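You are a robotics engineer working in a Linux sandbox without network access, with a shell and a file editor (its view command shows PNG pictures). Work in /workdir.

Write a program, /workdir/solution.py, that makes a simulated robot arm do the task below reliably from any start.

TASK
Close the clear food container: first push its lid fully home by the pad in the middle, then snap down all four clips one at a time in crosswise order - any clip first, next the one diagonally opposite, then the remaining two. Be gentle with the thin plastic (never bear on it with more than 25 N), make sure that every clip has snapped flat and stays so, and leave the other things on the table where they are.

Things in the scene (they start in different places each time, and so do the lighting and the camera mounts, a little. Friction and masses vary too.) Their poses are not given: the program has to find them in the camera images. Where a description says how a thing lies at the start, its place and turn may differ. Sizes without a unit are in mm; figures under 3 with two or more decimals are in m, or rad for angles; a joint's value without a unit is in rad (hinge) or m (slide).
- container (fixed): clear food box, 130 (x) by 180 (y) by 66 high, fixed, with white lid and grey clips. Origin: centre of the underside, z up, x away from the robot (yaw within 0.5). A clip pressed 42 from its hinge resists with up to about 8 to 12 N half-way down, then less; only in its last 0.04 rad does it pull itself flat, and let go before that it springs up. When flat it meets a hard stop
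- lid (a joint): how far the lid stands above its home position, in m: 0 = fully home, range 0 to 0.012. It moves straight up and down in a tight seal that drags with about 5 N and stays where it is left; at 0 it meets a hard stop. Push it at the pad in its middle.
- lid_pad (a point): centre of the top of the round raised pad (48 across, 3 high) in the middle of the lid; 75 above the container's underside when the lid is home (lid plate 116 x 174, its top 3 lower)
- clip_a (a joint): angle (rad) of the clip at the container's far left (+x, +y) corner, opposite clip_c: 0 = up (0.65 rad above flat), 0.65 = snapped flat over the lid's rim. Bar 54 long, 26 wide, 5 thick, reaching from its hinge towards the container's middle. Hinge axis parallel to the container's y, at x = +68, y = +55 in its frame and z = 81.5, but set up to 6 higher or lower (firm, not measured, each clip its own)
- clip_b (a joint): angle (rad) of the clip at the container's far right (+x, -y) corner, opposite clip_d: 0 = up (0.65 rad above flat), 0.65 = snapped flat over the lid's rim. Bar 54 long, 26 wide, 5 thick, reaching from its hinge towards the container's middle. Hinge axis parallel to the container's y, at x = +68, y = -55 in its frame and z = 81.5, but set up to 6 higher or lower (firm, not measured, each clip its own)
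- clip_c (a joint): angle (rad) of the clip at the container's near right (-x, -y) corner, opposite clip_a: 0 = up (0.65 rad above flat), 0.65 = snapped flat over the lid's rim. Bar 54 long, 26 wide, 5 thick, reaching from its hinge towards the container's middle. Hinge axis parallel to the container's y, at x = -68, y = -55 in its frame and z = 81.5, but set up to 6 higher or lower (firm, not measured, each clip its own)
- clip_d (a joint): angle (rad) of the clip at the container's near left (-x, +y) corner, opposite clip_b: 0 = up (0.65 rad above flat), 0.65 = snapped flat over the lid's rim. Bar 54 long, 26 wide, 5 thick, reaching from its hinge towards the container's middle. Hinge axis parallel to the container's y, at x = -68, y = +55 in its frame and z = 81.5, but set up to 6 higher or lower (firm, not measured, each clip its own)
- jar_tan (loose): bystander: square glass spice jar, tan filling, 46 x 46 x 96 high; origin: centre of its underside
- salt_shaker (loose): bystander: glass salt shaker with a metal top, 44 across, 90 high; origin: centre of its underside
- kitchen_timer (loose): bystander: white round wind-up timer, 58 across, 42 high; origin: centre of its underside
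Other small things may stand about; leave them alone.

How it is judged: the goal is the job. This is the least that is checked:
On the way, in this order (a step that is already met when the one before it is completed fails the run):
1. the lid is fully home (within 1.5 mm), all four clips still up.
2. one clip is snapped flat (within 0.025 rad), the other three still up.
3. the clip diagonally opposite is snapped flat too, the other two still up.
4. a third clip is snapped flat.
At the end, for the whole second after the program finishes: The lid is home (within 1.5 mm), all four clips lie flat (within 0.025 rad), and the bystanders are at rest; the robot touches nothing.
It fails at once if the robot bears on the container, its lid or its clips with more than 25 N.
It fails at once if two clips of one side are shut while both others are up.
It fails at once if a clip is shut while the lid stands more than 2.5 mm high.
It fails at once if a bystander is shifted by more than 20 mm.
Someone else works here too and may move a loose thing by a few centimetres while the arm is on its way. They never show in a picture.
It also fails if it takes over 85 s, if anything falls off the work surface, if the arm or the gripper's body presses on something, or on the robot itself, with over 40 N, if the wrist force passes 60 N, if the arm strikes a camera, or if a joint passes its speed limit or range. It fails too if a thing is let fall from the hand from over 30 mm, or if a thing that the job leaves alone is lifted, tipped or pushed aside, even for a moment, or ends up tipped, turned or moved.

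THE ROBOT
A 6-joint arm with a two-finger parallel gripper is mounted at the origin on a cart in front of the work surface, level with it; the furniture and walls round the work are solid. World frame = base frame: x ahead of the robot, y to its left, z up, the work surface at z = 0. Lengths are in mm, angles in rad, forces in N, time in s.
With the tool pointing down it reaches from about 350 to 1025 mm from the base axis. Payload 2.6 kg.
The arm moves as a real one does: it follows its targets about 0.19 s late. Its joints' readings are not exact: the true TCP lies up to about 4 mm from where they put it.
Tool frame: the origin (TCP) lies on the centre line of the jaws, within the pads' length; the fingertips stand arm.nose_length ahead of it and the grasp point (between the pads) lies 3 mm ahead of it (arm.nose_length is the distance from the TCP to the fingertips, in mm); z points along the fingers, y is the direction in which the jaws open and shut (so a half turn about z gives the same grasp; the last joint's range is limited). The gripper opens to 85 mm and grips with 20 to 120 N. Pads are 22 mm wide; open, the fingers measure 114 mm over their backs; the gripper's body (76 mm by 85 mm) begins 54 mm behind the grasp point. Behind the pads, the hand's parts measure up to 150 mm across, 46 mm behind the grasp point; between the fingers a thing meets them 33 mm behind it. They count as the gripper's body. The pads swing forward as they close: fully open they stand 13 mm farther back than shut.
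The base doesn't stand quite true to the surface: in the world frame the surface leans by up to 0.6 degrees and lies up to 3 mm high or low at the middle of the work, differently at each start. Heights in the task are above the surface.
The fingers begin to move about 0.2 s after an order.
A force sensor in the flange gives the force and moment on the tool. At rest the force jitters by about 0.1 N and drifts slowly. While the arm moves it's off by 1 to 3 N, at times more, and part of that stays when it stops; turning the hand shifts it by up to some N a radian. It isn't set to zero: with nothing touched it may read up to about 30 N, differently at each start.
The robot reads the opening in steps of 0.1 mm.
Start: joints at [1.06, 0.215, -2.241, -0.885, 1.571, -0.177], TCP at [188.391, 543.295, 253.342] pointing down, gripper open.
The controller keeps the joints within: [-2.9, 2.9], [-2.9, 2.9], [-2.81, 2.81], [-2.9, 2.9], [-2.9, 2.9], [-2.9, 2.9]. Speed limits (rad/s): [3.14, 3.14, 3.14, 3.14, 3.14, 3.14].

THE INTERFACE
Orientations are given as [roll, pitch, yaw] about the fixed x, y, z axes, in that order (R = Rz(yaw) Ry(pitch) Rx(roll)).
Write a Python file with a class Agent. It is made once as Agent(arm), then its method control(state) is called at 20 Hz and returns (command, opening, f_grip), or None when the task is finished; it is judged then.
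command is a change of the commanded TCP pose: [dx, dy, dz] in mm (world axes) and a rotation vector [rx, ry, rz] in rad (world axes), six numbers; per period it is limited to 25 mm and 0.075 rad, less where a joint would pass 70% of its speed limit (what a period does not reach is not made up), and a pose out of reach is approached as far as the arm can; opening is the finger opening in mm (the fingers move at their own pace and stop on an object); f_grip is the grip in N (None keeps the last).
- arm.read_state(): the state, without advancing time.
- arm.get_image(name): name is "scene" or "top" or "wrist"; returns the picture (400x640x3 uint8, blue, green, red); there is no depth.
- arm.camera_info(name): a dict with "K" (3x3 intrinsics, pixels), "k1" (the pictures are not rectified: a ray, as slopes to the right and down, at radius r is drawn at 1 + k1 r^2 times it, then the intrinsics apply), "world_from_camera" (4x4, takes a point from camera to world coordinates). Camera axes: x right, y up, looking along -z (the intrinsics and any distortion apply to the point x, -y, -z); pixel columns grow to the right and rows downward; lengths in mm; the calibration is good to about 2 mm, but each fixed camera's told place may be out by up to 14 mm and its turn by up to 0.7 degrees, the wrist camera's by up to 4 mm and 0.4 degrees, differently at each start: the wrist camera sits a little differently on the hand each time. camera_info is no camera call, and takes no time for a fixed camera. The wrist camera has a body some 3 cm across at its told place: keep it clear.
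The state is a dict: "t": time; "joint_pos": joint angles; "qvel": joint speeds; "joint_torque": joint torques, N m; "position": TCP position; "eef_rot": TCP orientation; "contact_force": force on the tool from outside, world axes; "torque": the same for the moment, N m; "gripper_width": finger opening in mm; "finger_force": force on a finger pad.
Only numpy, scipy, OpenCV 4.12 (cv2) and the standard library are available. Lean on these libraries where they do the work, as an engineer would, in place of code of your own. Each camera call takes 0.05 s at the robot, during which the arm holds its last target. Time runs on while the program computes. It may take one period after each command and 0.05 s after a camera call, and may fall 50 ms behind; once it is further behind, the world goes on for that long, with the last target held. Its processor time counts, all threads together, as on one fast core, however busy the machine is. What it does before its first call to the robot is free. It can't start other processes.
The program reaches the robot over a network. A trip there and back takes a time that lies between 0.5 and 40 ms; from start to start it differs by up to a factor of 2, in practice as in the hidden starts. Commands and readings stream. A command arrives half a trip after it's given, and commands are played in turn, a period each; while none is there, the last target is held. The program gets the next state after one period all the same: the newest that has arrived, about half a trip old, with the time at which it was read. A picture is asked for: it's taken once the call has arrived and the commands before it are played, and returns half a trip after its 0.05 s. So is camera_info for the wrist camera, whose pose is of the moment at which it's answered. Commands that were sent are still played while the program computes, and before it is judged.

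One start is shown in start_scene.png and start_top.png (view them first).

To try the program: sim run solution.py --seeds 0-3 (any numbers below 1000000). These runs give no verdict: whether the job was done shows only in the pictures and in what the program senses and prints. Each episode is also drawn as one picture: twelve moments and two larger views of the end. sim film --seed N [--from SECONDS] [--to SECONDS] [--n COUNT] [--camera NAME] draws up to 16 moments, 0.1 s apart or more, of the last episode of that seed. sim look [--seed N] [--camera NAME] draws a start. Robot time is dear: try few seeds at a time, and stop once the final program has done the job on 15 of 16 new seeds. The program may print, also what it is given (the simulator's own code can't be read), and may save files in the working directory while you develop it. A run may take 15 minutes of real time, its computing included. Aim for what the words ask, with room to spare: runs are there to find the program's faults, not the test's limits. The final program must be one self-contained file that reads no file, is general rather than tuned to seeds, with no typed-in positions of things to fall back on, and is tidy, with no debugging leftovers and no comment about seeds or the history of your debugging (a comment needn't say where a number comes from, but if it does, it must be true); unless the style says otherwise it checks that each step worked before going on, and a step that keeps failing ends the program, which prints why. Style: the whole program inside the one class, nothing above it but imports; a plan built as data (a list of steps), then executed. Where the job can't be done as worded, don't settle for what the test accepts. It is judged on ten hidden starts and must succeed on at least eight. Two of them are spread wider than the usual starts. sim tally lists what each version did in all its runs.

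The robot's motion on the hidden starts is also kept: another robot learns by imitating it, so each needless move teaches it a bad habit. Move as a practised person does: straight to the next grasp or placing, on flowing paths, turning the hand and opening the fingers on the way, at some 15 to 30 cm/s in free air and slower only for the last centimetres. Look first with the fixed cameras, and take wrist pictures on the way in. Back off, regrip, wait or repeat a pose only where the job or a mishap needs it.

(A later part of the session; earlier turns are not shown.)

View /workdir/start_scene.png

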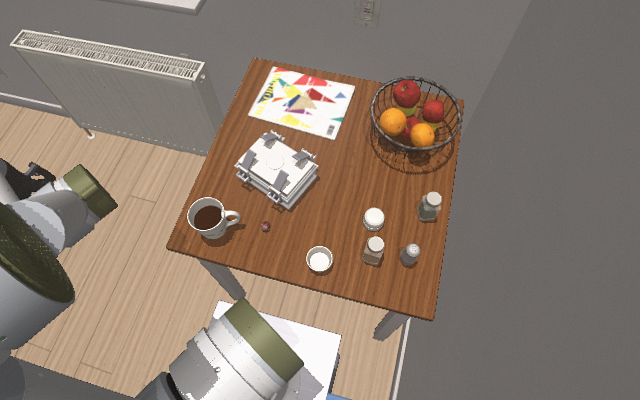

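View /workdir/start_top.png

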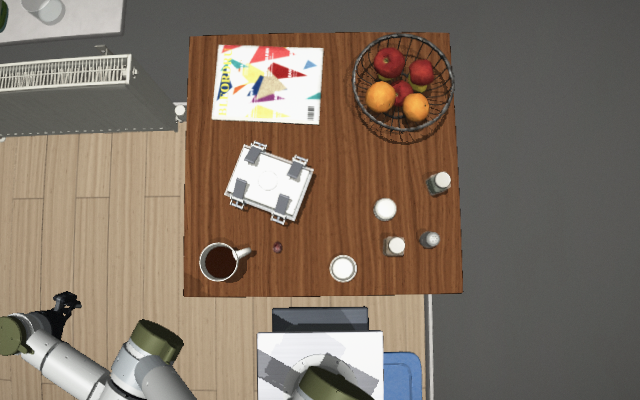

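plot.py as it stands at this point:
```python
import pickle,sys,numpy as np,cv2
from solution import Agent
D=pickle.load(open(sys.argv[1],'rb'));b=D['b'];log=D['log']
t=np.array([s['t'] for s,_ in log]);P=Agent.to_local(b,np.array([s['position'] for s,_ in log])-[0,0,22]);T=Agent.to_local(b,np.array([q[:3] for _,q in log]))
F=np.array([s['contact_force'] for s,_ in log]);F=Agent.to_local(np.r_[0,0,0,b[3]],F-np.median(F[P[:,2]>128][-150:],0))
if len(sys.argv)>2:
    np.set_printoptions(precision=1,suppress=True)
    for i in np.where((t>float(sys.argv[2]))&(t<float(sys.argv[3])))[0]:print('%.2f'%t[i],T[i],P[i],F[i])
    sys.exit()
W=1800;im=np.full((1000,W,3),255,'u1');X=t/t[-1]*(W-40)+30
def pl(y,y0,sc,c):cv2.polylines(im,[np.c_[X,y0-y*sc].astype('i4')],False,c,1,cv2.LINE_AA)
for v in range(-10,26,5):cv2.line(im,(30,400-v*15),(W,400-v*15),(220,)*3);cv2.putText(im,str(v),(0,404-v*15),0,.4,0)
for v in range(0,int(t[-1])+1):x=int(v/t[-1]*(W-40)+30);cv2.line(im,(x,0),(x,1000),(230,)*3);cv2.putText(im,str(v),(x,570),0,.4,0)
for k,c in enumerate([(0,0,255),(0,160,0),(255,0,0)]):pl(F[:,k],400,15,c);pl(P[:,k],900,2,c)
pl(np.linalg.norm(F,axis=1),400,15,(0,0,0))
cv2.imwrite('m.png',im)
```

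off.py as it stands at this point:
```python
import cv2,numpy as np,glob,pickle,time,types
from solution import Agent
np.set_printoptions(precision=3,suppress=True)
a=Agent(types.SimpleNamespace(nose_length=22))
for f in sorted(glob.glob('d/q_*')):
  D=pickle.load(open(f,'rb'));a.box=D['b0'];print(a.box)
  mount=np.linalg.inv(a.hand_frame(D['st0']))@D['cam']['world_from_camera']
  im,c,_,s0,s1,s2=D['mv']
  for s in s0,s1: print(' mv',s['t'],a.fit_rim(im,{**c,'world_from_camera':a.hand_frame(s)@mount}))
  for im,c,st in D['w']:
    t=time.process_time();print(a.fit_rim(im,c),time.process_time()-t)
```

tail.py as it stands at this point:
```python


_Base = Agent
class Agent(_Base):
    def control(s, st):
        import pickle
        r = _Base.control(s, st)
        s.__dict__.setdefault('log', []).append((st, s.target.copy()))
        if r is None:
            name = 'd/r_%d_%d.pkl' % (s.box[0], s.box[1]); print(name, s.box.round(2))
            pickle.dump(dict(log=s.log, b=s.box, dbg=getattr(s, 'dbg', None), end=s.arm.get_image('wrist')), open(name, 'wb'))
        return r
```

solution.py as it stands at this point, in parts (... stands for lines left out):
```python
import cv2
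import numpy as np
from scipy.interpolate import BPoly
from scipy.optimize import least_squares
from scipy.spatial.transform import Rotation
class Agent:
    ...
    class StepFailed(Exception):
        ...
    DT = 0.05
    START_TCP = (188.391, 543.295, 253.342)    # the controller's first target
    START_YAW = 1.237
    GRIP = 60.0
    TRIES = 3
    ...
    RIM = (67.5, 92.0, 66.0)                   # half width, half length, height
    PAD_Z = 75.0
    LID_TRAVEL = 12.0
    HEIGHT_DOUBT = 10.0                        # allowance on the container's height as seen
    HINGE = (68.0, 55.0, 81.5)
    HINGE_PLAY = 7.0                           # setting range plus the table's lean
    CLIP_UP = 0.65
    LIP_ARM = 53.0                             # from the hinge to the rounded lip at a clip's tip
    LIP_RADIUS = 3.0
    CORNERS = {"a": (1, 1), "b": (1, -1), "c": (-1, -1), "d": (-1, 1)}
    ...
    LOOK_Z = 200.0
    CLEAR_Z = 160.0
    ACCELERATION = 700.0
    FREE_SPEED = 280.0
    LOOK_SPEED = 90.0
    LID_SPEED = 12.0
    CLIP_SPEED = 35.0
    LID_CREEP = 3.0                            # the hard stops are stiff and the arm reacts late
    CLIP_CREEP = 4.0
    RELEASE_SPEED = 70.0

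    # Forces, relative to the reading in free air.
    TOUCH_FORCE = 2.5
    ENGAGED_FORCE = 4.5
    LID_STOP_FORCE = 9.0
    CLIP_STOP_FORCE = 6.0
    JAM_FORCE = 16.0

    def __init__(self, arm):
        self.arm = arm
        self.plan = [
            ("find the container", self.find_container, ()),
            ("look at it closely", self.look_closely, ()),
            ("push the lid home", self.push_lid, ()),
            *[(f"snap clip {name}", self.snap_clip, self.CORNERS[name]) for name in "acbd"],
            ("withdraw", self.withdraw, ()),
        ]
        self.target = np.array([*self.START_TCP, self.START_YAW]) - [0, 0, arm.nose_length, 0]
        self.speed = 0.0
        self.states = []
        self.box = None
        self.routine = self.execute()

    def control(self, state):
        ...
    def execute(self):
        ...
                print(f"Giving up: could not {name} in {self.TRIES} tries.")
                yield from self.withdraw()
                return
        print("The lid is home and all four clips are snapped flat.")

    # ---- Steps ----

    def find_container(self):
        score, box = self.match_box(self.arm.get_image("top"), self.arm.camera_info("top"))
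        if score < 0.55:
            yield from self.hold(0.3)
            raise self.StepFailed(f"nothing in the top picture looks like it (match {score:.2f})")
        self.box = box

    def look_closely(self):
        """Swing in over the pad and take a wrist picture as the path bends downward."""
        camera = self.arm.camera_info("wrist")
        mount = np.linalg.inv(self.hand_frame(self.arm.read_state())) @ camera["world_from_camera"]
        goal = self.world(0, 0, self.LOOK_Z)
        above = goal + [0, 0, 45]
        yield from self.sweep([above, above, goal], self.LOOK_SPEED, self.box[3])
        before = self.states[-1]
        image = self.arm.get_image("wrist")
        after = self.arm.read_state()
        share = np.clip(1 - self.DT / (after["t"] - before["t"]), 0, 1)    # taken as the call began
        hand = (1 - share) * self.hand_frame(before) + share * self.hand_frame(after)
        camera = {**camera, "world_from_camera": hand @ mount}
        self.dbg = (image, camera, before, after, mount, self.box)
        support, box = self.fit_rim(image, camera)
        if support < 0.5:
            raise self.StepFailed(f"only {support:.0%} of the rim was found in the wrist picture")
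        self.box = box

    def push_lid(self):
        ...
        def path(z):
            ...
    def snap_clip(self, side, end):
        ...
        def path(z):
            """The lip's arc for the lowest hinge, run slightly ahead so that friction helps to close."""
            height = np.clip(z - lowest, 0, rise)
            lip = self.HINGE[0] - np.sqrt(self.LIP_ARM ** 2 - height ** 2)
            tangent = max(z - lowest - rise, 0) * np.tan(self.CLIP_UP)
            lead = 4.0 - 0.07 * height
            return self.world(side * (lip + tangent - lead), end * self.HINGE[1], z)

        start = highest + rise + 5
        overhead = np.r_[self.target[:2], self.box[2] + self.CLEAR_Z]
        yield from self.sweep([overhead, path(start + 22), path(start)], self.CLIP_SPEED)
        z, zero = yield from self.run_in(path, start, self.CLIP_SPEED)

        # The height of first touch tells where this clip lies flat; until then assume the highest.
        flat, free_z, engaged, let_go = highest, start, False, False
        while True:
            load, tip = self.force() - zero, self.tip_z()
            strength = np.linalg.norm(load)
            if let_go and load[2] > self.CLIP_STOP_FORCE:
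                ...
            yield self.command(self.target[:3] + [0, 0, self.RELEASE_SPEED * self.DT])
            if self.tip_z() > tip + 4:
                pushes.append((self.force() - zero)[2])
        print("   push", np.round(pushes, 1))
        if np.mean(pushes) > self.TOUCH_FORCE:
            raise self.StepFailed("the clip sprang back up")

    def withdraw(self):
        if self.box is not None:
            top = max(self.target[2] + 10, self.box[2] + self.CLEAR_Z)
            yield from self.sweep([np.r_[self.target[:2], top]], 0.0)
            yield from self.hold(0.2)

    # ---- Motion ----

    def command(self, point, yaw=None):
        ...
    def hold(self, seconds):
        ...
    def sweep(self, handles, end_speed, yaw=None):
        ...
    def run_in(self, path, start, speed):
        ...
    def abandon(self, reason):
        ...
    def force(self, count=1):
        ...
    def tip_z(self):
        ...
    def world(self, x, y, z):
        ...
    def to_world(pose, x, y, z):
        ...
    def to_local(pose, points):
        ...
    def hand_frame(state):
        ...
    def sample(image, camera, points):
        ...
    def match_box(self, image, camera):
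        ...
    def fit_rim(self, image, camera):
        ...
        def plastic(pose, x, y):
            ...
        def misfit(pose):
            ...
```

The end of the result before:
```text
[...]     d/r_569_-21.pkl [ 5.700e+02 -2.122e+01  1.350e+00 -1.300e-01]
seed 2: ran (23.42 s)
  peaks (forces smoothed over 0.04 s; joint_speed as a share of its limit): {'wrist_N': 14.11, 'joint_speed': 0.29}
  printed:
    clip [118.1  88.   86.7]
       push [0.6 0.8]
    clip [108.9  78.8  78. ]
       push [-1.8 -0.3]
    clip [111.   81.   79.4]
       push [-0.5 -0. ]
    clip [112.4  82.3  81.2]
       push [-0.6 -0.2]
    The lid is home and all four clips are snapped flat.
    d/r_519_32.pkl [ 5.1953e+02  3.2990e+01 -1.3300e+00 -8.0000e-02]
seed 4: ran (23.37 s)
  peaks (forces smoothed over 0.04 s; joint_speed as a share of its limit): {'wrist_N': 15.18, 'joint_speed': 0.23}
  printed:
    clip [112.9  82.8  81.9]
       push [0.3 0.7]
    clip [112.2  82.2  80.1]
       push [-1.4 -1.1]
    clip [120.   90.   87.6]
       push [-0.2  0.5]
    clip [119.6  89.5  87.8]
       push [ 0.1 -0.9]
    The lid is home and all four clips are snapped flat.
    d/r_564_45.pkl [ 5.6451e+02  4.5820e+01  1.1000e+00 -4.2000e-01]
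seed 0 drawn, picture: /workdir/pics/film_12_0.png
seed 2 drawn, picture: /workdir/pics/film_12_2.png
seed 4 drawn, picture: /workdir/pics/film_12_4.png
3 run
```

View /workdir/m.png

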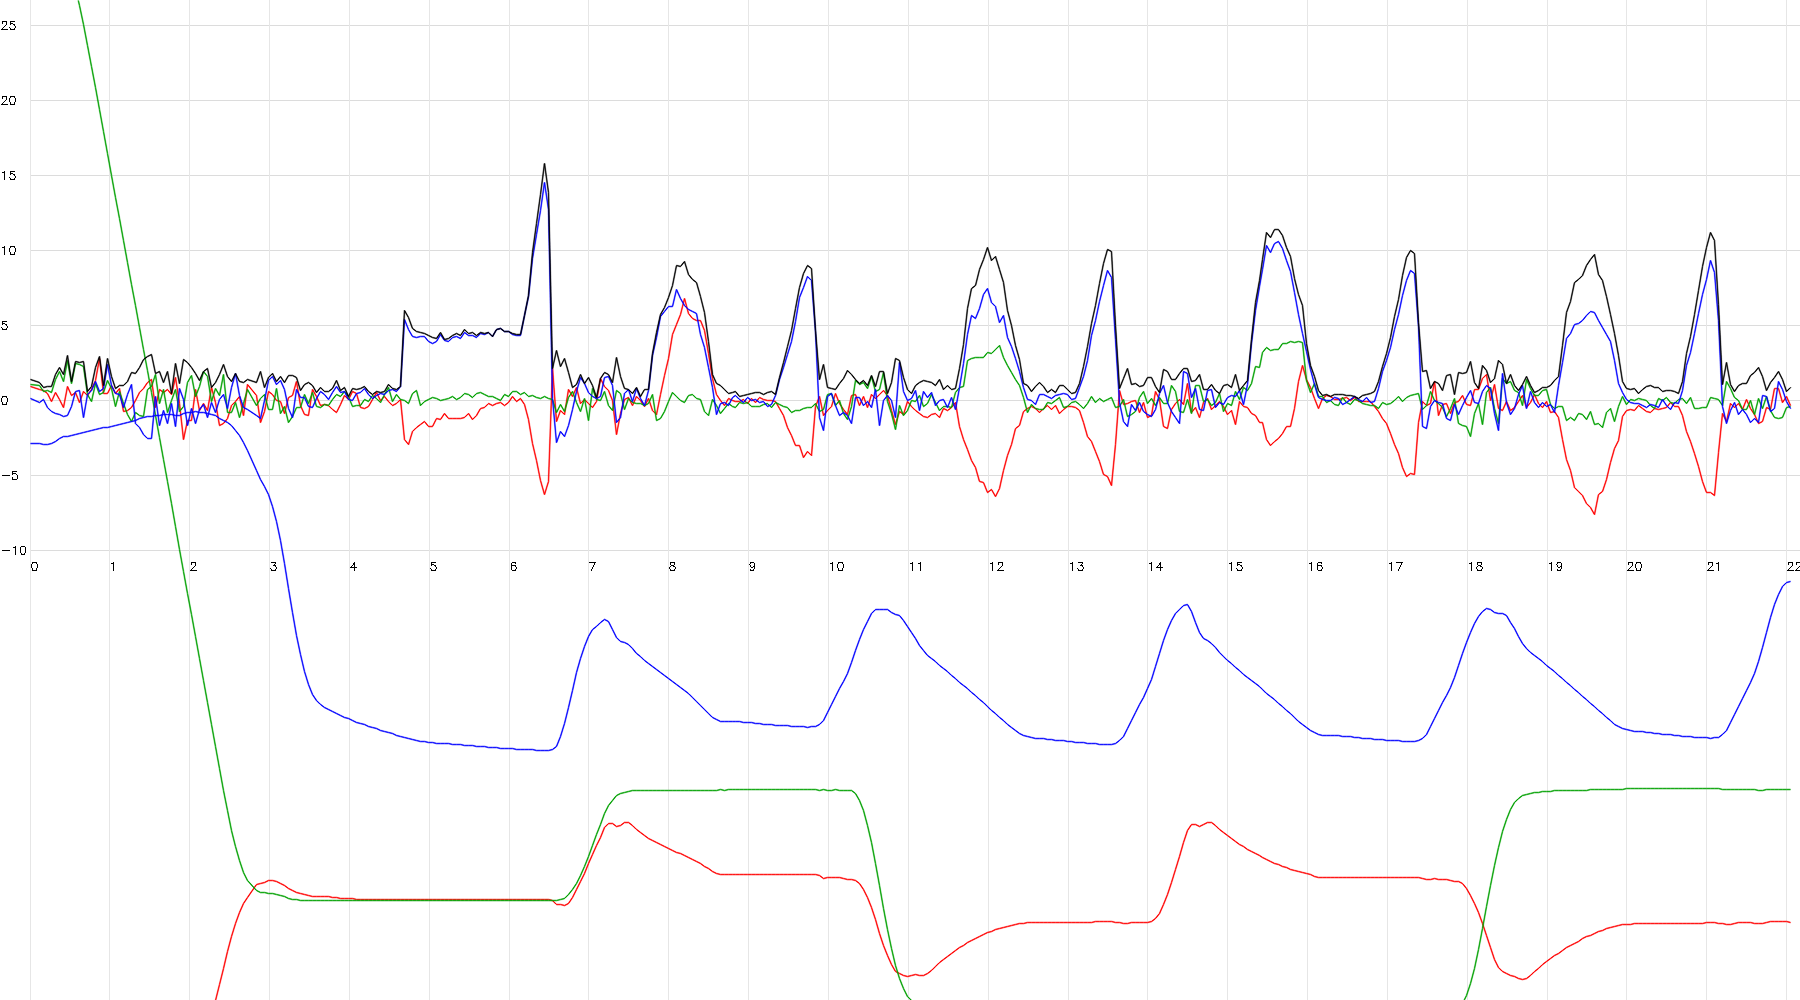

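```bash
cd /workdir; sed -i "s/end=s.arm.get_image('wrist'))/end=s.arm.get_image('wrist'), scene=(s.arm.get_image('scene'), s.arm.camera_info('scene')))/" tail.py
python3 - <<'E'
s=open('solution.py').read()
s=s.replace("lead = 4.0 - 0.07 * height","lead = 4.5 - 0.1 * (z - lowest)")
open('solution.py','w').write(s)
t=open('tail.py').read()
a=s.replace("        self.box = box\n\n    def push_lid","        self.box = box + [5,5,0,0]\n\n    def push_lid");assert a!=s
open('devA.py','w').write(a+t)
a=s.replace("        self.box = box\n\n    def push_lid","        self.box = box + [-5,-5,0,0]\n\n    def push_lid")
open('devC.py','w').write(a+t)
b=s.replace("            if let_go and load[2] > self.CLIP_STOP_FORCE:","            if engaged and z<flat+4.5 and (side,end) not in self.__dict__.setdefault('u',[]) and side>0:\n                self.u.append((side,end));yield from self.hold(.3);tip=self.tip_z();break\n            if let_go and load[2] > self.CLIP_STOP_FORCE:")
b=b.replace('"acbd"','"acbdd"')
open('devB.py','w').write(b+t)
E
sim run devA.py --seeds 4; python3 plot.py $(ls -t d/r_*|head -1); cp m.png mA.png; sim run devC.py --seeds 2; python3 plot.py $(ls -t d/r_*|head -1); cp m.png mC.png; sim run devB.py --seeds 3; python3 plot.py $(ls -t d/r_*|head -1)
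python3 -c "
import cv2,numpy as np,pickle,sys
D=pickle.load(open('$(ls -t d/r_*|head -1)','rb'));print(D['log'][-1][0]['joint_pos'],D['scene'][1])
cv2.imwrite('s.png',np.hstack([D['scene'][0],D['end']]))
cv2.imwrite('m.png',np.vstack([cv2.imread(f)[:580] for f in ('mA.png','mC.png','m.png')]))"
```

View /workdir/m.png

View /workdir/s.png

```text
seed 4: ran (22.48 s)
  peaks (forces smoothed over 0.04 s; joint_speed as a share of its limit): {'wrist_N': 13.87, 'joint_speed': 0.23}
  printed:
    clip [112.9  82.9  81.9]
       push [0.2 1. ]
    clip [110.5  80.5  79.9]
       push [-2. -1.]
    clip [116.6  86.5  87.4]
       push [-1.4 -0.4]
    clip [119.6  89.5  87.7]
       push [-0.2 -0.6]
    The lid is home and all four clips are snapped flat.
    d/r_569_50.pkl [ 5.6951e+02  5.0820e+01  1.0600e+00 -4.2000e-01]
seed 4 drawn, picture: /workdir/pics/film_13_4.png
1 run
seed 2: ran (23.58 s)
  peaks (forces smoothed over 0.04 s; joint_speed as a share of its limit): {'wrist_N': 13.8, 'joint_speed': 0.3}
  printed:
    clip [118.1  88.   86.6]
       push [0.6 0.8]
    clip [108.9  78.8  78. ]
       push [-0.8 -0.8]
    clip [111.   80.9  79.2]
       push [-0.5 -1. ]
    clip [112.4  82.3  81.4]
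       push [-1.6 -1. ]
    The lid is home and all four clips are snapped flat.
    d/r_514_27.pkl [ 5.1453e+02  2.7990e+01 -1.3500e+00 -8.0000e-02]
seed 2 drawn, picture: /workdir/pics/film_14_2.png
1 run
seed 3: ran (32.97 s)
  peaks (forces smoothed over 0.04 s; joint_speed as a share of its limit): {'wrist_N': 11.97, 'joint_speed': 0.25}
  printed:
    clip [114.6  84.5  88.4]
       push [3.8 5.2]
    snap clip a: the clip sprang back up
    clip [114.6  84.5  82.9]
       push [-0.9  0.2]
    clip [110.6  80.5  79.2]
       push [-1.9 -1.2]
    clip [114.7  84.6  88.4]
       push [4.5 4.7]
    snap clip b: the clip sprang back up
    clip [114.6  84.5  83.5]
       push [0.5 0.2]
    clip [117.4  87.4  86.2]
       push [-0.5  0.4]
    clip [100.2  91.5  86.3]
       push [1.4 0.9]
    The lid is home and all four clips are snapped flat.
    d/r_548_78.pkl [ 5.4865e+02  7.8940e+01 -2.4900e+00  1.7000e-01]
seed 3 drawn, picture: /workdir/pics/film_15_3.png
1 run
[ 0.0558985   0.36300582 -2.38933129 -1.18446475  1.57082916 -0.11156022] {'K': array([[407.58647746,   0.        , 317.69807162],
       [  0.        , 407.58647746, 193.72415827],
       [  0.        ,   0.        ,   1.        ]]), 'k1': -0.07234552231712939, 'world_from_camera': array([[ 3.36782019e-01,  8.22199998e-01, -4.58873659e-01,
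        -1.18739565e+01],
       [-9.41420429e-01,  3.03076728e-01, -1.47892097e-01,
        -1.50464780e+02],
       [ 1.74770456e-02,  4.81800436e-01,  8.76106667e-01,
         9.96524615e+02],
       [ 0.00000000e+00,  0.00000000e+00,  0.00000000e+00,
         1.00000000e+00]])}
```

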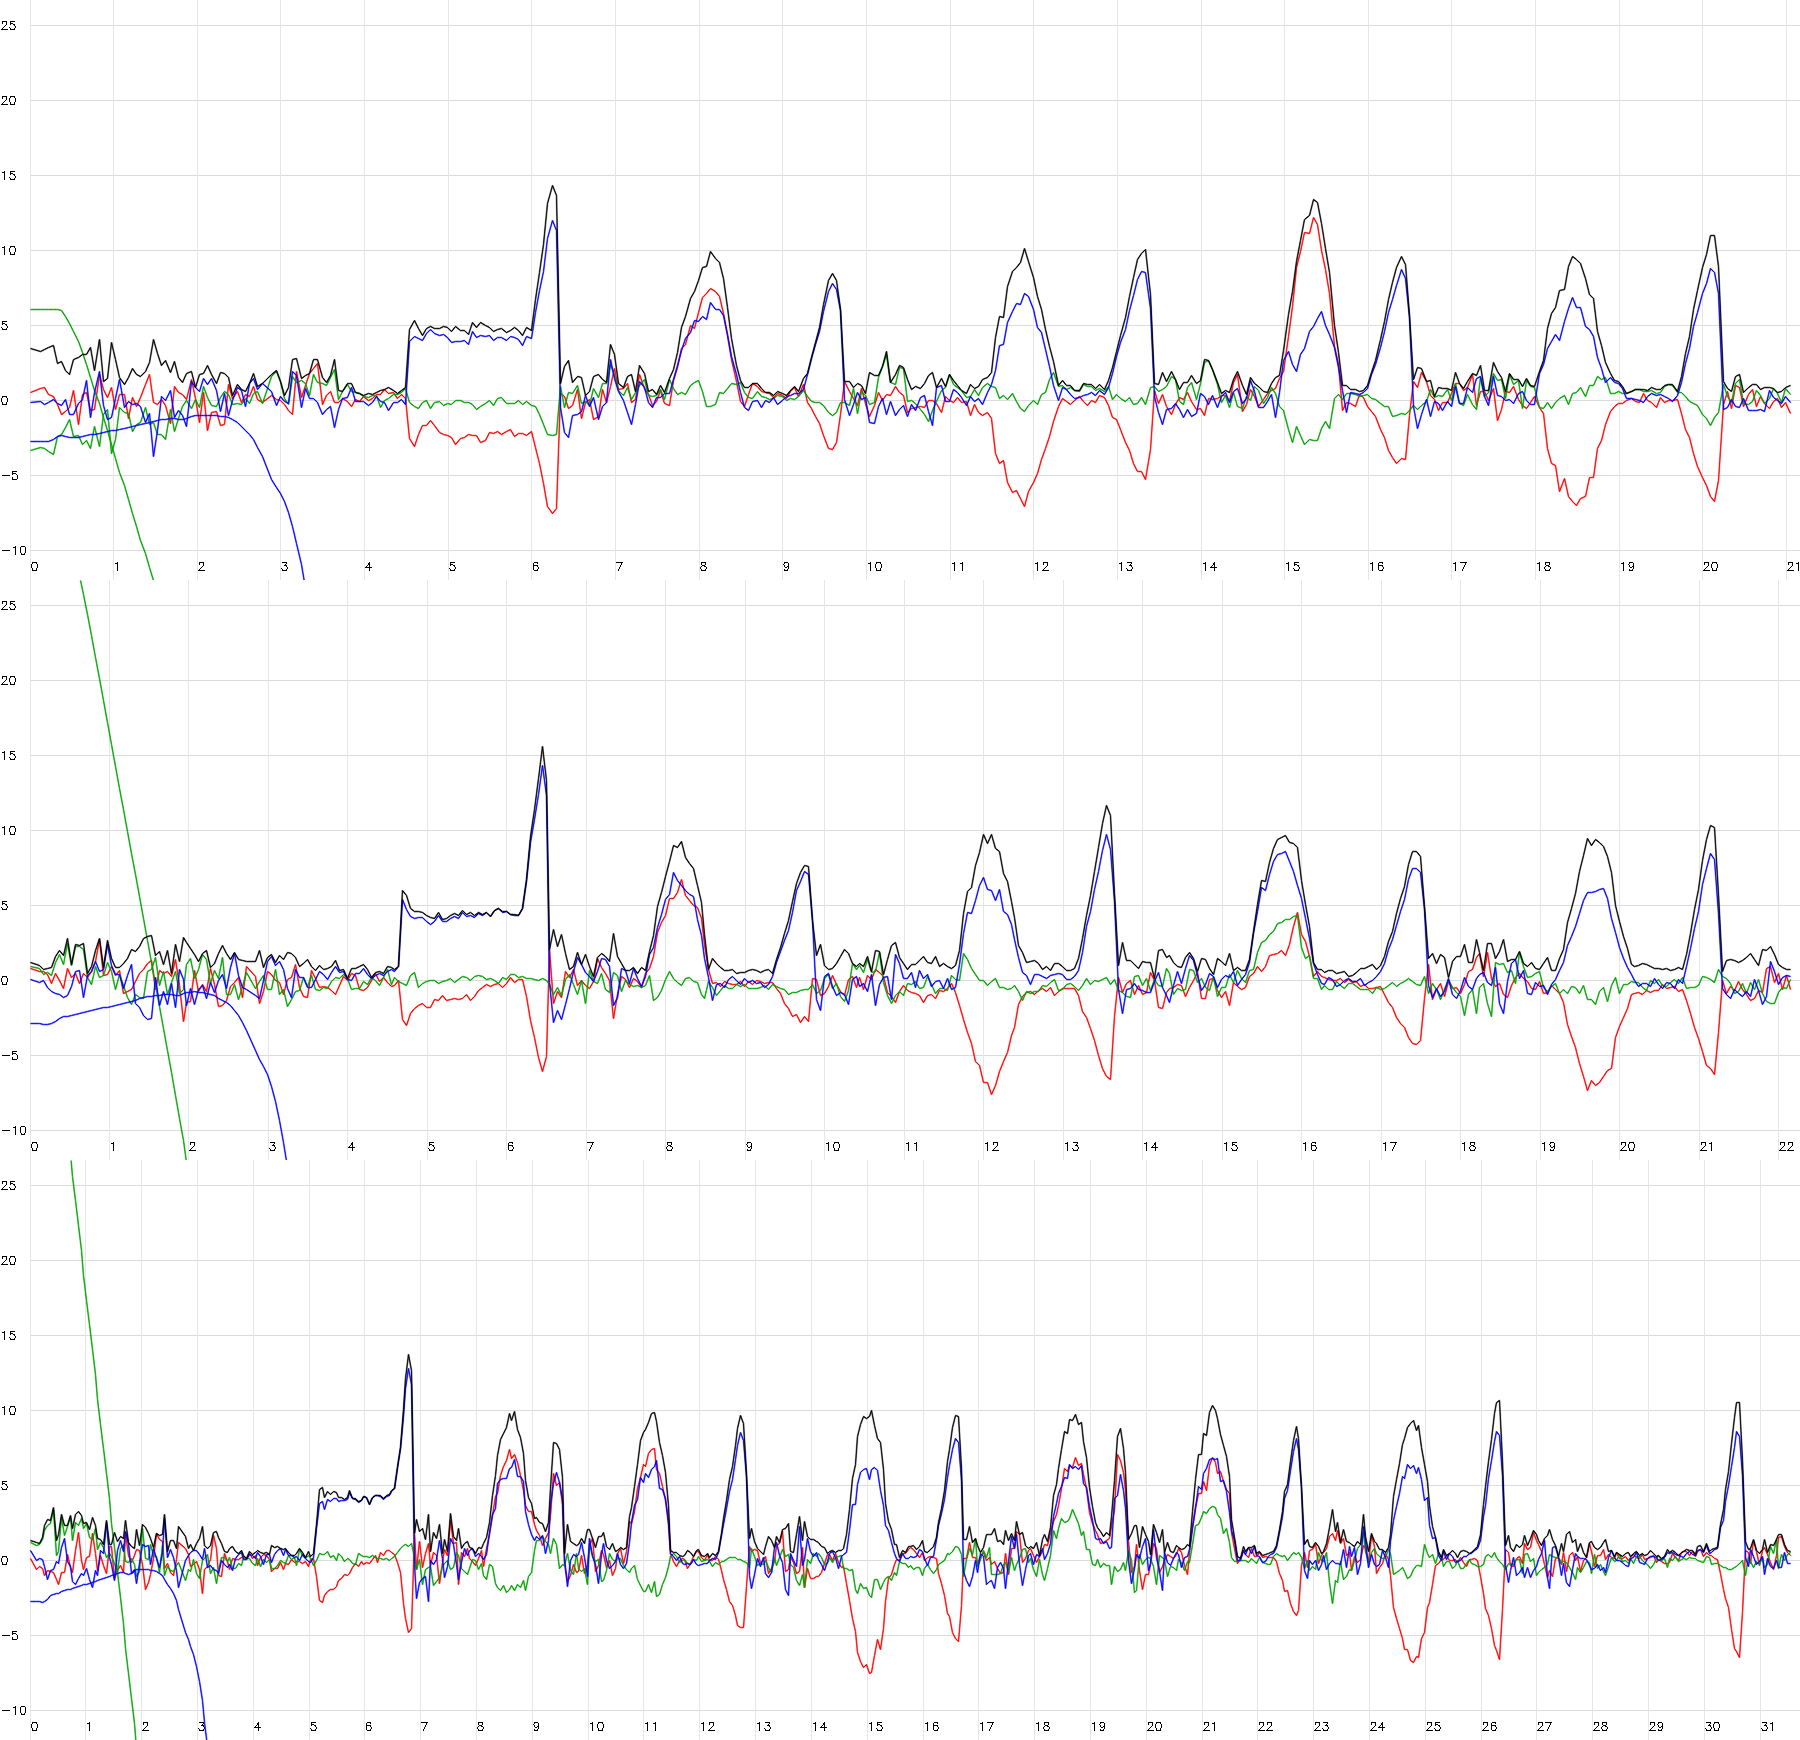

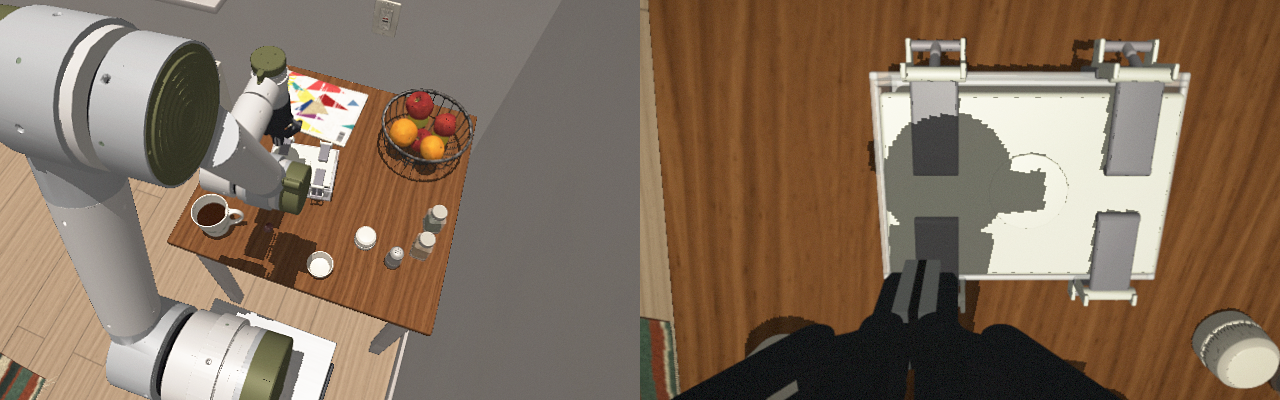

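```bash
cd /workdir; python3 - <<'E'
import re
s=open('solution.py').read()
s=''.join(l for l in s.splitlines(True) if not re.match(r'\s*(print\("clip"|print\("   push"|self\.dbg)',l))
s=s.replace("lead = 4.5 - 0.1 * (z - lowest)","lead = 5.0 - 0.1 * (z - lowest)").replace("JAM_FORCE = 16.0","JAM_FORCE = 18.0")
s=s.replace('''        camera = self.arm.camera_info("wrist")
        mount = np.linalg.inv(self.hand_frame(self.arm.read_state())) @ camera["world_from_camera"]
''','')
s=s.replace('''camera = {**camera, "world_from_camera": hand @ mount}''','''camera = {**self.wrist_camera, "world_from_camera": hand @ self.wrist_mount}''')
s=s.replace('''        self.box = None
''','''        self.box = None
        self.wrist_camera = arm.camera_info("wrist")
        self.wrist_mount = np.linalg.inv(self.hand_frame(arm.read_state())) @ self.wrist_camera["world_from_camera"]
''')
s=s.replace('''    def find_container(self):
''','''    def find_container(self):
        """Locate the container roughly in the top picture."""
''').replace('''    def withdraw(self):
''','''    def withdraw(self):
        """Rise clear of the container and let the arm settle."""
''')
open('solution.py','w').write(s)
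E
for s in $(seq 20 39); do sim look --seed $s --camera top; done | awk '{print $2}' > looks.txt
cat > off.py <<'E'
import cv2,numpy as np,glob,pickle
from solution import Agent
a=Agent.__new__(Agent);c=pickle.load(open('d/probe.pkl','rb'))['top'][1]
for f in open('looks.txt').read().split():
    s,b=a.match_box(cv2.imread(f),c);print(round(s,2),b.round(2),end=' | ')
print()
for f in sorted(glob.glob('d/r_*')):
    D=pickle.load(open(f,'rb'));P=Agent.to_local(D['b'],np.array([s['position'] for s,_ in D['log']])-[0,0,22])
    a.box=D['dbg'][5];sup=a.fit_rim(*D['dbg'][:2])[0]
    out=[]
    for sx,sy in [(1,1),(-1,-1),(1,-1),(-1,1)]:
        x,y,z=P[:,0]*sx,P[:,1]*sy,P[:,2]
        i=np.where((abs(y-55)<4)&(x>25)&(z<128))[0][0]
        m=(abs(y[:i]-55)<22)&(x[:i]+11>21)
        out.append(z[:i][m].min().round(1))
    print(f,round(sup,2),(D['b']-a.box).round(2),out)
E
python3 off.py; cat solution.py
```

```text
0.79 [5.72e+02 9.20e+01 0.00e+00 5.00e-02] | 0.86 [ 5.48e+02  9.60e+01  0.00e+00 -5.00e-01] | 0.91 [5.0e+02 8.4e+01 0.0e+00 3.0e-01] | 0.89 [560.   140.     0.    -0.65] | 0.85 [ 5.88e+02 -2.80e+01  0.00e+00  2.00e-01] | 0.9 [ 5.32e+02  1.60e+01  0.00e+00 -5.00e-02] | 0.91 [ 5.32e+02 -4.00e+00  0.00e+00 -2.00e-01] | 0.91 [5.56e+02 4.00e+00 0.00e+00 5.00e-02] | 0.86 [5.20e+02 2.56e+02 0.00e+00 1.50e-01] | 0.85 [556. 164.   0.   0.] | 0.86 [ 5.8e+02 -8.0e+00  0.0e+00 -3.0e-01] | 0.91 [ 5.12e+02 -3.60e+01  0.00e+00 -3.00e-01] | 0.9 [ 5.28e+02  1.96e+02  0.00e+00 -5.00e-02] | 0.73 [5.64e+02 1.36e+02 0.00e+00 1.00e-01] | 0.7 [ 6.04e+02  1.48e+02  0.00e+00 -2.00e-01] | 0.82 [ 5.8e+02 -3.2e+01  0.0e+00  5.0e-01] | 0.91 [ 5.24e+02 -2.40e+01  0.00e+00 -3.00e-01] | 0.91 [5.20e+02 1.48e+02 0.00e+00 2.50e-01] | 0.91 [5.32e+02 1.00e+02 0.00e+00 1.00e-01] | 0.9 [ 5.6e+02 -2.0e+01  0.0e+00 -4.0e-01] | 
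d/r_514_27.pkl 0.97 [-13.47  -8.01  -1.35   0.02] [np.float64(128.8), np.float64(129.8), np.float64(128.1), np.float64(128.0)]
d/r_519_32.pkl 0.97 [-8.47 -3.01 -1.33  0.02] [np.float64(128.6), np.float64(130.6), np.float64(128.3), np.float64(128.3)]
d/r_536_34.pkl 0.95 [12.99 -9.25 -1.82 -0.02] [np.float64(128.4), np.float64(128.4), np.float64(129.0), np.float64(130.5)]
d/r_548_78.pkl 1.0 [ 4.65 14.94 -2.49  0.02] [np.float64(129.7), np.float64(128.9), np.float64(128.6), np.float64(128.9)]
d/r_564_45.pkl 1.0 [16.51 -2.18  1.1   0.03] [np.float64(127.3), np.float64(128.7), np.float64(128.4), np.float64(129.3)]
d/r_569_-21.pkl 1.0 [-2.    2.78  1.35  0.02] [np.float64(128.3), np.float64(131.2), np.float64(129.1), np.float64(129.4)]
d/r_569_50.pkl 1.0 [21.51  2.82  1.06  0.03] [np.float64(128.4), np.float64(128.5), np.float64(128.4), np.float64(129.2)]
import cv2
import numpy as np
from scipy.interpolate import BPoly
from scipy.optimize import least_squares
from scipy.spatial.transform import Rotation


class Agent:
    """Closes the food container by pressing with the shut fingertips.

    A pose is [x, y, z, yaw], either of the fingertips (tool pointing down) or of the container's
    underside. Steps and motions are generators that yield one command per control period.
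    """

    class StepFailed(Exception):
        """A step did not have its intended effect."""

    DT = 0.05
    START_TCP = (188.391, 543.295, 253.342)    # the controller's first target
    START_YAW = 1.237
    GRIP = 60.0
    TRIES = 3

    # The container, in its own frame.
    RIM = (67.5, 92.0, 66.0)                   # half width, half length, height
    PAD_Z = 75.0
    LID_TRAVEL = 12.0
    HEIGHT_DOUBT = 10.0                        # allowance on the container's height as seen
    HINGE = (68.0, 55.0, 81.5)
    HINGE_PLAY = 7.0                           # setting range plus the table's lean
    CLIP_UP = 0.65
    LIP_ARM = 53.0                             # from the hinge to the rounded lip at a clip's tip
    LIP_RADIUS = 3.0
    CORNERS = {"a": (1, 1), "b": (1, -1), "c": (-1, -1), "d": (-1, 1)}

    # Motion.
    LOOK_Z = 200.0
    CLEAR_Z = 160.0
    ACCELERATION = 700.0
    FREE_SPEED = 280.0
    LOOK_SPEED = 90.0
    LID_SPEED = 12.0
    CLIP_SPEED = 35.0
    LID_CREEP = 3.0                            # the hard stops are stiff and the arm reacts late
    CLIP_CREEP = 4.0
    RELEASE_SPEED = 70.0

    # Forces, relative to the reading in free air.
    TOUCH_FORCE = 2.5
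    ENGAGED_FORCE = 4.5
    LID_STOP_FORCE = 9.0
    CLIP_STOP_FORCE = 6.0
    JAM_FORCE = 18.0

    def __init__(self, arm):
        self.arm = arm
        self.plan = [
            ("find the container", self.find_container, ()),
            ("look at it closely", self.look_closely, ()),
            ("push the lid home", self.push_lid, ()),
            *[(f"snap clip {name}", self.snap_clip, self.CORNERS[name]) for name in "acbd"],
            ("withdraw", self.withdraw, ()),
        ]
        self.target = np.array([*self.START_TCP, self.START_YAW]) - [0, 0, arm.nose_length, 0]
        self.speed = 0.0
        self.states = []
        self.box = None
        self.wrist_camera = arm.camera_info("wrist")
        self.wrist_mount = np.linalg.inv(self.hand_frame(arm.read_state())) @ self.wrist_camera["world_from_camera"]
        self.routine = self.execute()

    def control(self, state):
        self.states.append(state)
        return next(self.routine, None)

    def execute(self):
        for name, action, arguments in self.plan:
            for _ in range(self.TRIES):
                try:
                    yield from action(*arguments)
                    break
                except self.StepFailed as failure:
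                    print(f"{name}: {failure}")
            else:
                print(f"Giving up: could not {name} in {self.TRIES} tries.")
                yield from self.withdraw()
                return
        print("The lid is home and all four clips are snapped flat.")

    # ---- Steps ----

    def find_container(self):
        """Locate the container roughly in the top picture."""
        score, box = self.match_box(self.arm.get_image("top"), self.arm.camera_info("top"))
        if score < 0.55:
            yield from self.hold(0.3)
            raise self.StepFailed(f"nothing in the top picture looks like it (match {score:.2f})")
        self.box = box

    def look_closely(self):
        """Swing in over the pad and take a wrist picture as the path bends downward."""
        goal = self.world(0, 0, self.LOOK_Z)
        above = goal + [0, 0, 45]
        yield from self.sweep([above, above, goal], self.LOOK_SPEED, self.box[3])
        before = self.states[-1]
        image = self.arm.get_image("wrist")
        after = self.arm.read_state()
        share = np.clip(1 - self.DT / (after["t"] - before["t"]), 0, 1)    # taken as the call began
        hand = (1 - share) * self.hand_frame(before) + share * self.hand_frame(after)
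        camera = {**self.wrist_camera, "world_from_camera": hand @ self.wrist_mount}
        support, box = self.fit_rim(image, camera)
        if support < 0.5:
            raise self.StepFailed(f"only {support:.0%} of the rim was found in the wrist picture")
        self.box = box

    def push_lid(self):
        """Slide the lid down its seal until the force clearly exceeds the seal's drag."""
        def path(z):
            return self.world(0, 0, z)

        start = self.PAD_Z + self.LID_TRAVEL + 7
        yield from self.sweep([self.target[:3] - [0, 0, 20], path(self.CLEAR_Z), path(start + 30), path(start)],
                              self.LID_SPEED, self.box[3])
        z, zero = yield from self.run_in(path, start, self.LID_SPEED)
        touched = False
        while (load := self.force() - zero)[2] < self.LID_STOP_FORCE:
            if np.linalg.norm(load) > self.JAM_FORCE or z < self.PAD_Z - self.HEIGHT_DOUBT:
                yield from self.abandon("the lid's stop was not found")
            touched = touched or load[2] > self.TOUCH_FORCE
            z -= (self.LID_CREEP if touched or z < self.PAD_Z + 4 else self.LID_SPEED) * self.DT
            yield self.command(path(z))
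        error = self.tip_z() - self.PAD_Z
        if error > self.HEIGHT_DOUBT:
            yield from self.abandon(f"the lid stuck {error:.0f} mm above home")
        self.box[2] += error                   # the lid at home is the height reference for the clips
        self.speed = self.RELEASE_SPEED

    def snap_clip(self, side, end):
        """Swing one clip over its resistance, feel it let go, press it on its stop and lift off."""
        rise = self.LIP_ARM * np.sin(self.CLIP_UP)
        lowest, highest = self.HINGE[2] + self.LIP_RADIUS + np.array([-1, 1]) * self.HINGE_PLAY

        def path(z):
            """The lip's arc for the lowest hinge, run slightly ahead so that friction helps to close."""
            height = np.clip(z - lowest, 0, rise)
            lip = self.HINGE[0] - np.sqrt(self.LIP_ARM ** 2 - height ** 2)
            tangent = max(z - lowest - rise, 0) * np.tan(self.CLIP_UP)
            lead = 5.0 - 0.1 * (z - lowest)
            return self.world(side * (lip + tangent - lead), end * self.HINGE[1], z)

        start = highest + rise + 5
        overhead = np.r_[self.target[:2], self.box[2] + self.CLEAR_Z]
        yield from self.sweep([overhead, path(start + 22), path(start)], self.CLIP_SPEED)
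        z, zero = yield from self.run_in(path, start, self.CLIP_SPEED)

        # The height of first touch tells where this clip lies flat; until then assume the highest.
        flat, free_z, engaged, let_go = highest, start, False, False
        while True:
            load, tip = self.force() - zero, self.tip_z()
            strength = np.linalg.norm(load)
            if let_go and load[2] > self.CLIP_STOP_FORCE:
                break
            if strength > self.JAM_FORCE:
                yield from self.abandon(f"the clip jammed at {strength:.0f} N")
            if tip < lowest - 3:
                yield from self.abandon("the fingertips missed the clip")
            if not engaged and tip > lowest + rise - 10:
                if strength < self.TOUCH_FORCE:
                    free_z = tip
                elif strength > self.ENGAGED_FORCE:
                    flat, engaged = np.clip(free_z - rise + 2, lowest, highest), True
            let_go = let_go or (tip < flat + 8 and load[2] < self.TOUCH_FORCE)
            z -= np.clip(7 * (z - flat - 1.5), self.CLIP_CREEP, self.CLIP_SPEED) * self.DT
            yield self.command(path(z))

        # A clip that has not snapped follows the fingertips up and pushes on them.
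        pushes = []
        while self.tip_z() < tip + 10:
            yield self.command(self.target[:3] + [0, 0, self.RELEASE_SPEED * self.DT])
            if self.tip_z() > tip + 4:
                pushes.append((self.force() - zero)[2])
        if np.mean(pushes) > self.TOUCH_FORCE:
            raise self.StepFailed("the clip sprang back up")

    def withdraw(self):
        """Rise clear of the container and let the arm settle."""
        if self.box is not None:
            top = max(self.target[2] + 10, self.box[2] + self.CLEAR_Z)
            yield from self.sweep([np.r_[self.target[:2], top]], 0.0)
            yield from self.hold(0.2)

    # ---- Motion ----

    def command(self, point, yaw=None):
        """The command that moves the fingertips' target to `point`, with the fingers shut."""
        pose = np.r_[point, self.target[3] if yaw is None else yaw]
        change, self.target = pose - self.target, pose
        self.speed = np.linalg.norm(change[:3]) / self.DT
        return np.r_[change[:3], 0, 0, change[3]], 0.0, self.GRIP

    def hold(self, seconds):
        for _ in range(round(seconds / self.DT)):
            yield self.command(self.target[:3])

    def sweep(self, handles, end_speed, yaw=None):
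        """Follow the Bezier curve from the present target through free air, turning to `yaw`."""
        curve = BPoly(np.array([self.target[:3], *handles])[:, None], [0, 1])
        u = np.linspace(0, 1, 200)
        points, tangent, bend = curve(u), curve(u, 1), curve(u, 2)
        gaps = np.linalg.norm(np.diff(points, axis=0), axis=1)
        length = np.r_[0, np.cumsum(gaps)]
        radius = np.linalg.norm(tangent, axis=1) ** 3 / (np.linalg.norm(np.cross(tangent, bend), axis=1) + 1e-6)
        limit = np.clip(np.sqrt(self.ACCELERATION * radius), self.CLIP_SPEED, self.FREE_SPEED)
        limit[[0, -1]] = self.speed, end_speed
        speed = np.sqrt((limit ** 2 + 2 * self.ACCELERATION * np.abs(length[:, None] - length)).min(axis=1))
        times = np.r_[0, np.cumsum(2 * gaps / (speed[1:] + speed[:-1]))]
        ticks = np.linspace(0, times[-1], int(np.ceil(times[-1] / self.DT)) + 1)[1:]
        first = self.target[3]
        turn = 0.0 if yaw is None else yaw - first
        for tick in ticks:
            share = (1 - np.cos(np.pi * tick / times[-1])) / 2
            yield self.command(curve(np.interp(tick, times, u)), first + turn * share)

    def run_in(self, path, start, speed):
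        """Go down `path` until the hand has passed `start`: (target height, force reading in free air)."""
        z = start
        while self.tip_z() > start and z > start - 12:
            z -= speed * self.DT
            yield self.command(path(z))
        return z, self.force(4)

    def abandon(self, reason):
        """Lift straight off the container and fail the step."""
        self.speed = self.RELEASE_SPEED
        yield from self.withdraw()
        raise self.StepFailed(reason)

    # ---- Sensing and frames ----

    def force(self, count=1):
        return np.mean([state["contact_force"] for state in self.states[-count:]], axis=0)

    def tip_z(self):
        """The fingertips' measured height above the container's underside."""
        return self.states[-1]["position"][2] - self.arm.nose_length - self.box[2]

    def world(self, x, y, z):
        return self.to_world(self.box, x, y, z)

    @staticmethod
    def to_world(pose, x, y, z):
        c, s = np.cos(pose[3]), np.sin(pose[3])
        return pose[:3] + np.stack(np.broadcast_arrays(c * x - s * y, s * x + c * y, z), axis=-1)

    @staticmethod
    def to_local(pose, points):
        c, s = np.cos(pose[3]), np.sin(pose[3])
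        return (points - pose[:3]) @ np.array([[c, -s, 0], [s, c, 0], [0, 0, 1]])

    @staticmethod
    def hand_frame(state):
        frame = np.eye(4)
        frame[:3, :3] = Rotation.from_euler("xyz", state["eef_rot"]).as_matrix()
        frame[:3, 3] = state["position"]
        return frame

    # ---- Vision ----

    @staticmethod
    def sample(image, camera, points):
        """The picture's colours at a grid of world points, NaN where they lie outside it."""
        frame, K = camera["world_from_camera"], camera["K"]
        local = (points - frame[:3, 3]) @ frame[:3, :3]
        slope = local[..., :2] * [1, -1] / -local[..., 2:]
        slope *= 1 + camera["k1"] * (slope ** 2).sum(axis=-1, keepdims=True)
        pixels = (slope * [K[0, 0], K[1, 1]] + K[:2, 2]).astype(np.float32)
        return cv2.remap(image.astype(np.float32), pixels, None, cv2.INTER_LINEAR, borderValue=(np.nan,) * 3)

    def match_box(self, image, camera):
        """Search the arm's reach for a white lid with four grey clips: (match, pose)."""
        cell, half, height = 4.0, 30, 88.0
        xs, ys = np.arange(200, 1000, cell), np.arange(-440, 440, cell)
        plane = self.to_world(np.zeros(4), xs[:, None], ys, height)
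        view = np.nan_to_num(self.sample(image, camera, plane).min(axis=2))
        span = np.arange(-half, half + 1) * cell
        patch = self.to_world(np.zeros(4), span[:, None], span, 0.0)
        matches = []
        for yaw in np.arange(-0.9, 0.91, 0.05):
            x, y, _ = np.abs(self.to_local(np.array([0, 0, 0, yaw]), patch)).transpose(2, 0, 1)
            model = ((x < self.RIM[0]) & (y < self.RIM[1])).astype(np.float32)
            model[(x > 25) & (x < self.HINGE[0]) & (np.abs(y - self.HINGE[1]) < 13)] = 0.3
            _, score, _, (column, row) = cv2.minMaxLoc(cv2.matchTemplate(view, model, cv2.TM_CCOEFF_NORMED))
            matches.append((score, np.array([xs[row + half], ys[column + half], 0.0, yaw])))
        return max(matches, key=lambda match: match[0])

    def fit_rim(self, image, camera):
        """Refine the container's pose from its outline: (share of the outline found, pose)."""
        half_x, half_y, height = self.RIM

        def plastic(pose, x, y):
            """1 on colourless plastic, 0 on the brown table, in light and in shadow alike."""
            blue, _, red = self.sample(image, camera, self.to_world(pose, x, y, height)).transpose(2, 0, 1)
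            return np.nan_to_num(np.clip((0.38 - (red - blue) / (red + blue + 8)) / 0.2, 0, 1), nan=0.5)

        # Slide the outline over the picture to take up the top camera's error.
        cell, reach = 2.0, 22
        xs, ys = np.arange(-40 - reach, 41 + reach) * cell, np.arange(-54 - reach, 55 + reach) * cell
        model = (np.abs(xs[reach:-reach, None]) < half_x) & (np.abs(ys[reach:-reach]) < half_y)
        match = cv2.matchTemplate(plastic(self.box, xs[:, None], ys), model.astype(np.float32), cv2.TM_CCOEFF_NORMED)
        column, row = cv2.minMaxLoc(match)[3]
        guess = np.r_[self.world((row - reach) * cell, (column - reach) * cell, 0.0), self.box[3]]

        # Scan across the four edges, clear of the hinges, for the step from plastic to table.
        along = [-86, -83, *range(-27, 28, 4), 83, 86]
        edges = np.array([(s * half_x, y, s, 0) for s in (-1, 1) for y in along]
                         + [(x, s * half_y, 0, s) for s in (-1, 1) for x in range(-56, 57, 8)])
        spots, normals = edges[:, :2], edges[:, 2:]
        offsets, pitch = np.linspace(-8, 8, 33, retstep=True)
        scans = spots[:, None] + offsets[:, None] * normals[:, None]
        profiles = plastic(guess, scans[..., 0], scans[..., 1])
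        seen = (profiles[:, :3].mean(axis=1) > 0.7) & (profiles[:, -3:].mean(axis=1) < 0.3)
        hits = spots + (offsets[0] + pitch * (profiles.sum(axis=1, keepdims=True) - 0.5)) * normals
        eye = camera["world_from_camera"][:3, 3]
        rays = self.to_world(guess, *hits[seen].T, height) - eye

        def misfit(pose):
            points = self.to_local(pose, eye + rays * (pose[2] + height - eye[2]) / rays[:, 2:])
            return np.r_[((points[:, :2] - spots[seen]) * normals[seen]).sum(axis=1), pose[2] / 8]

        fit = least_squares(misfit, guess, loss="soft_l1", f_scale=0.7, x_scale=[1, 1, 3, 0.02])
        return np.sum(np.abs(fit.fun[:-1]) < 2) / len(edges), fit.x
```

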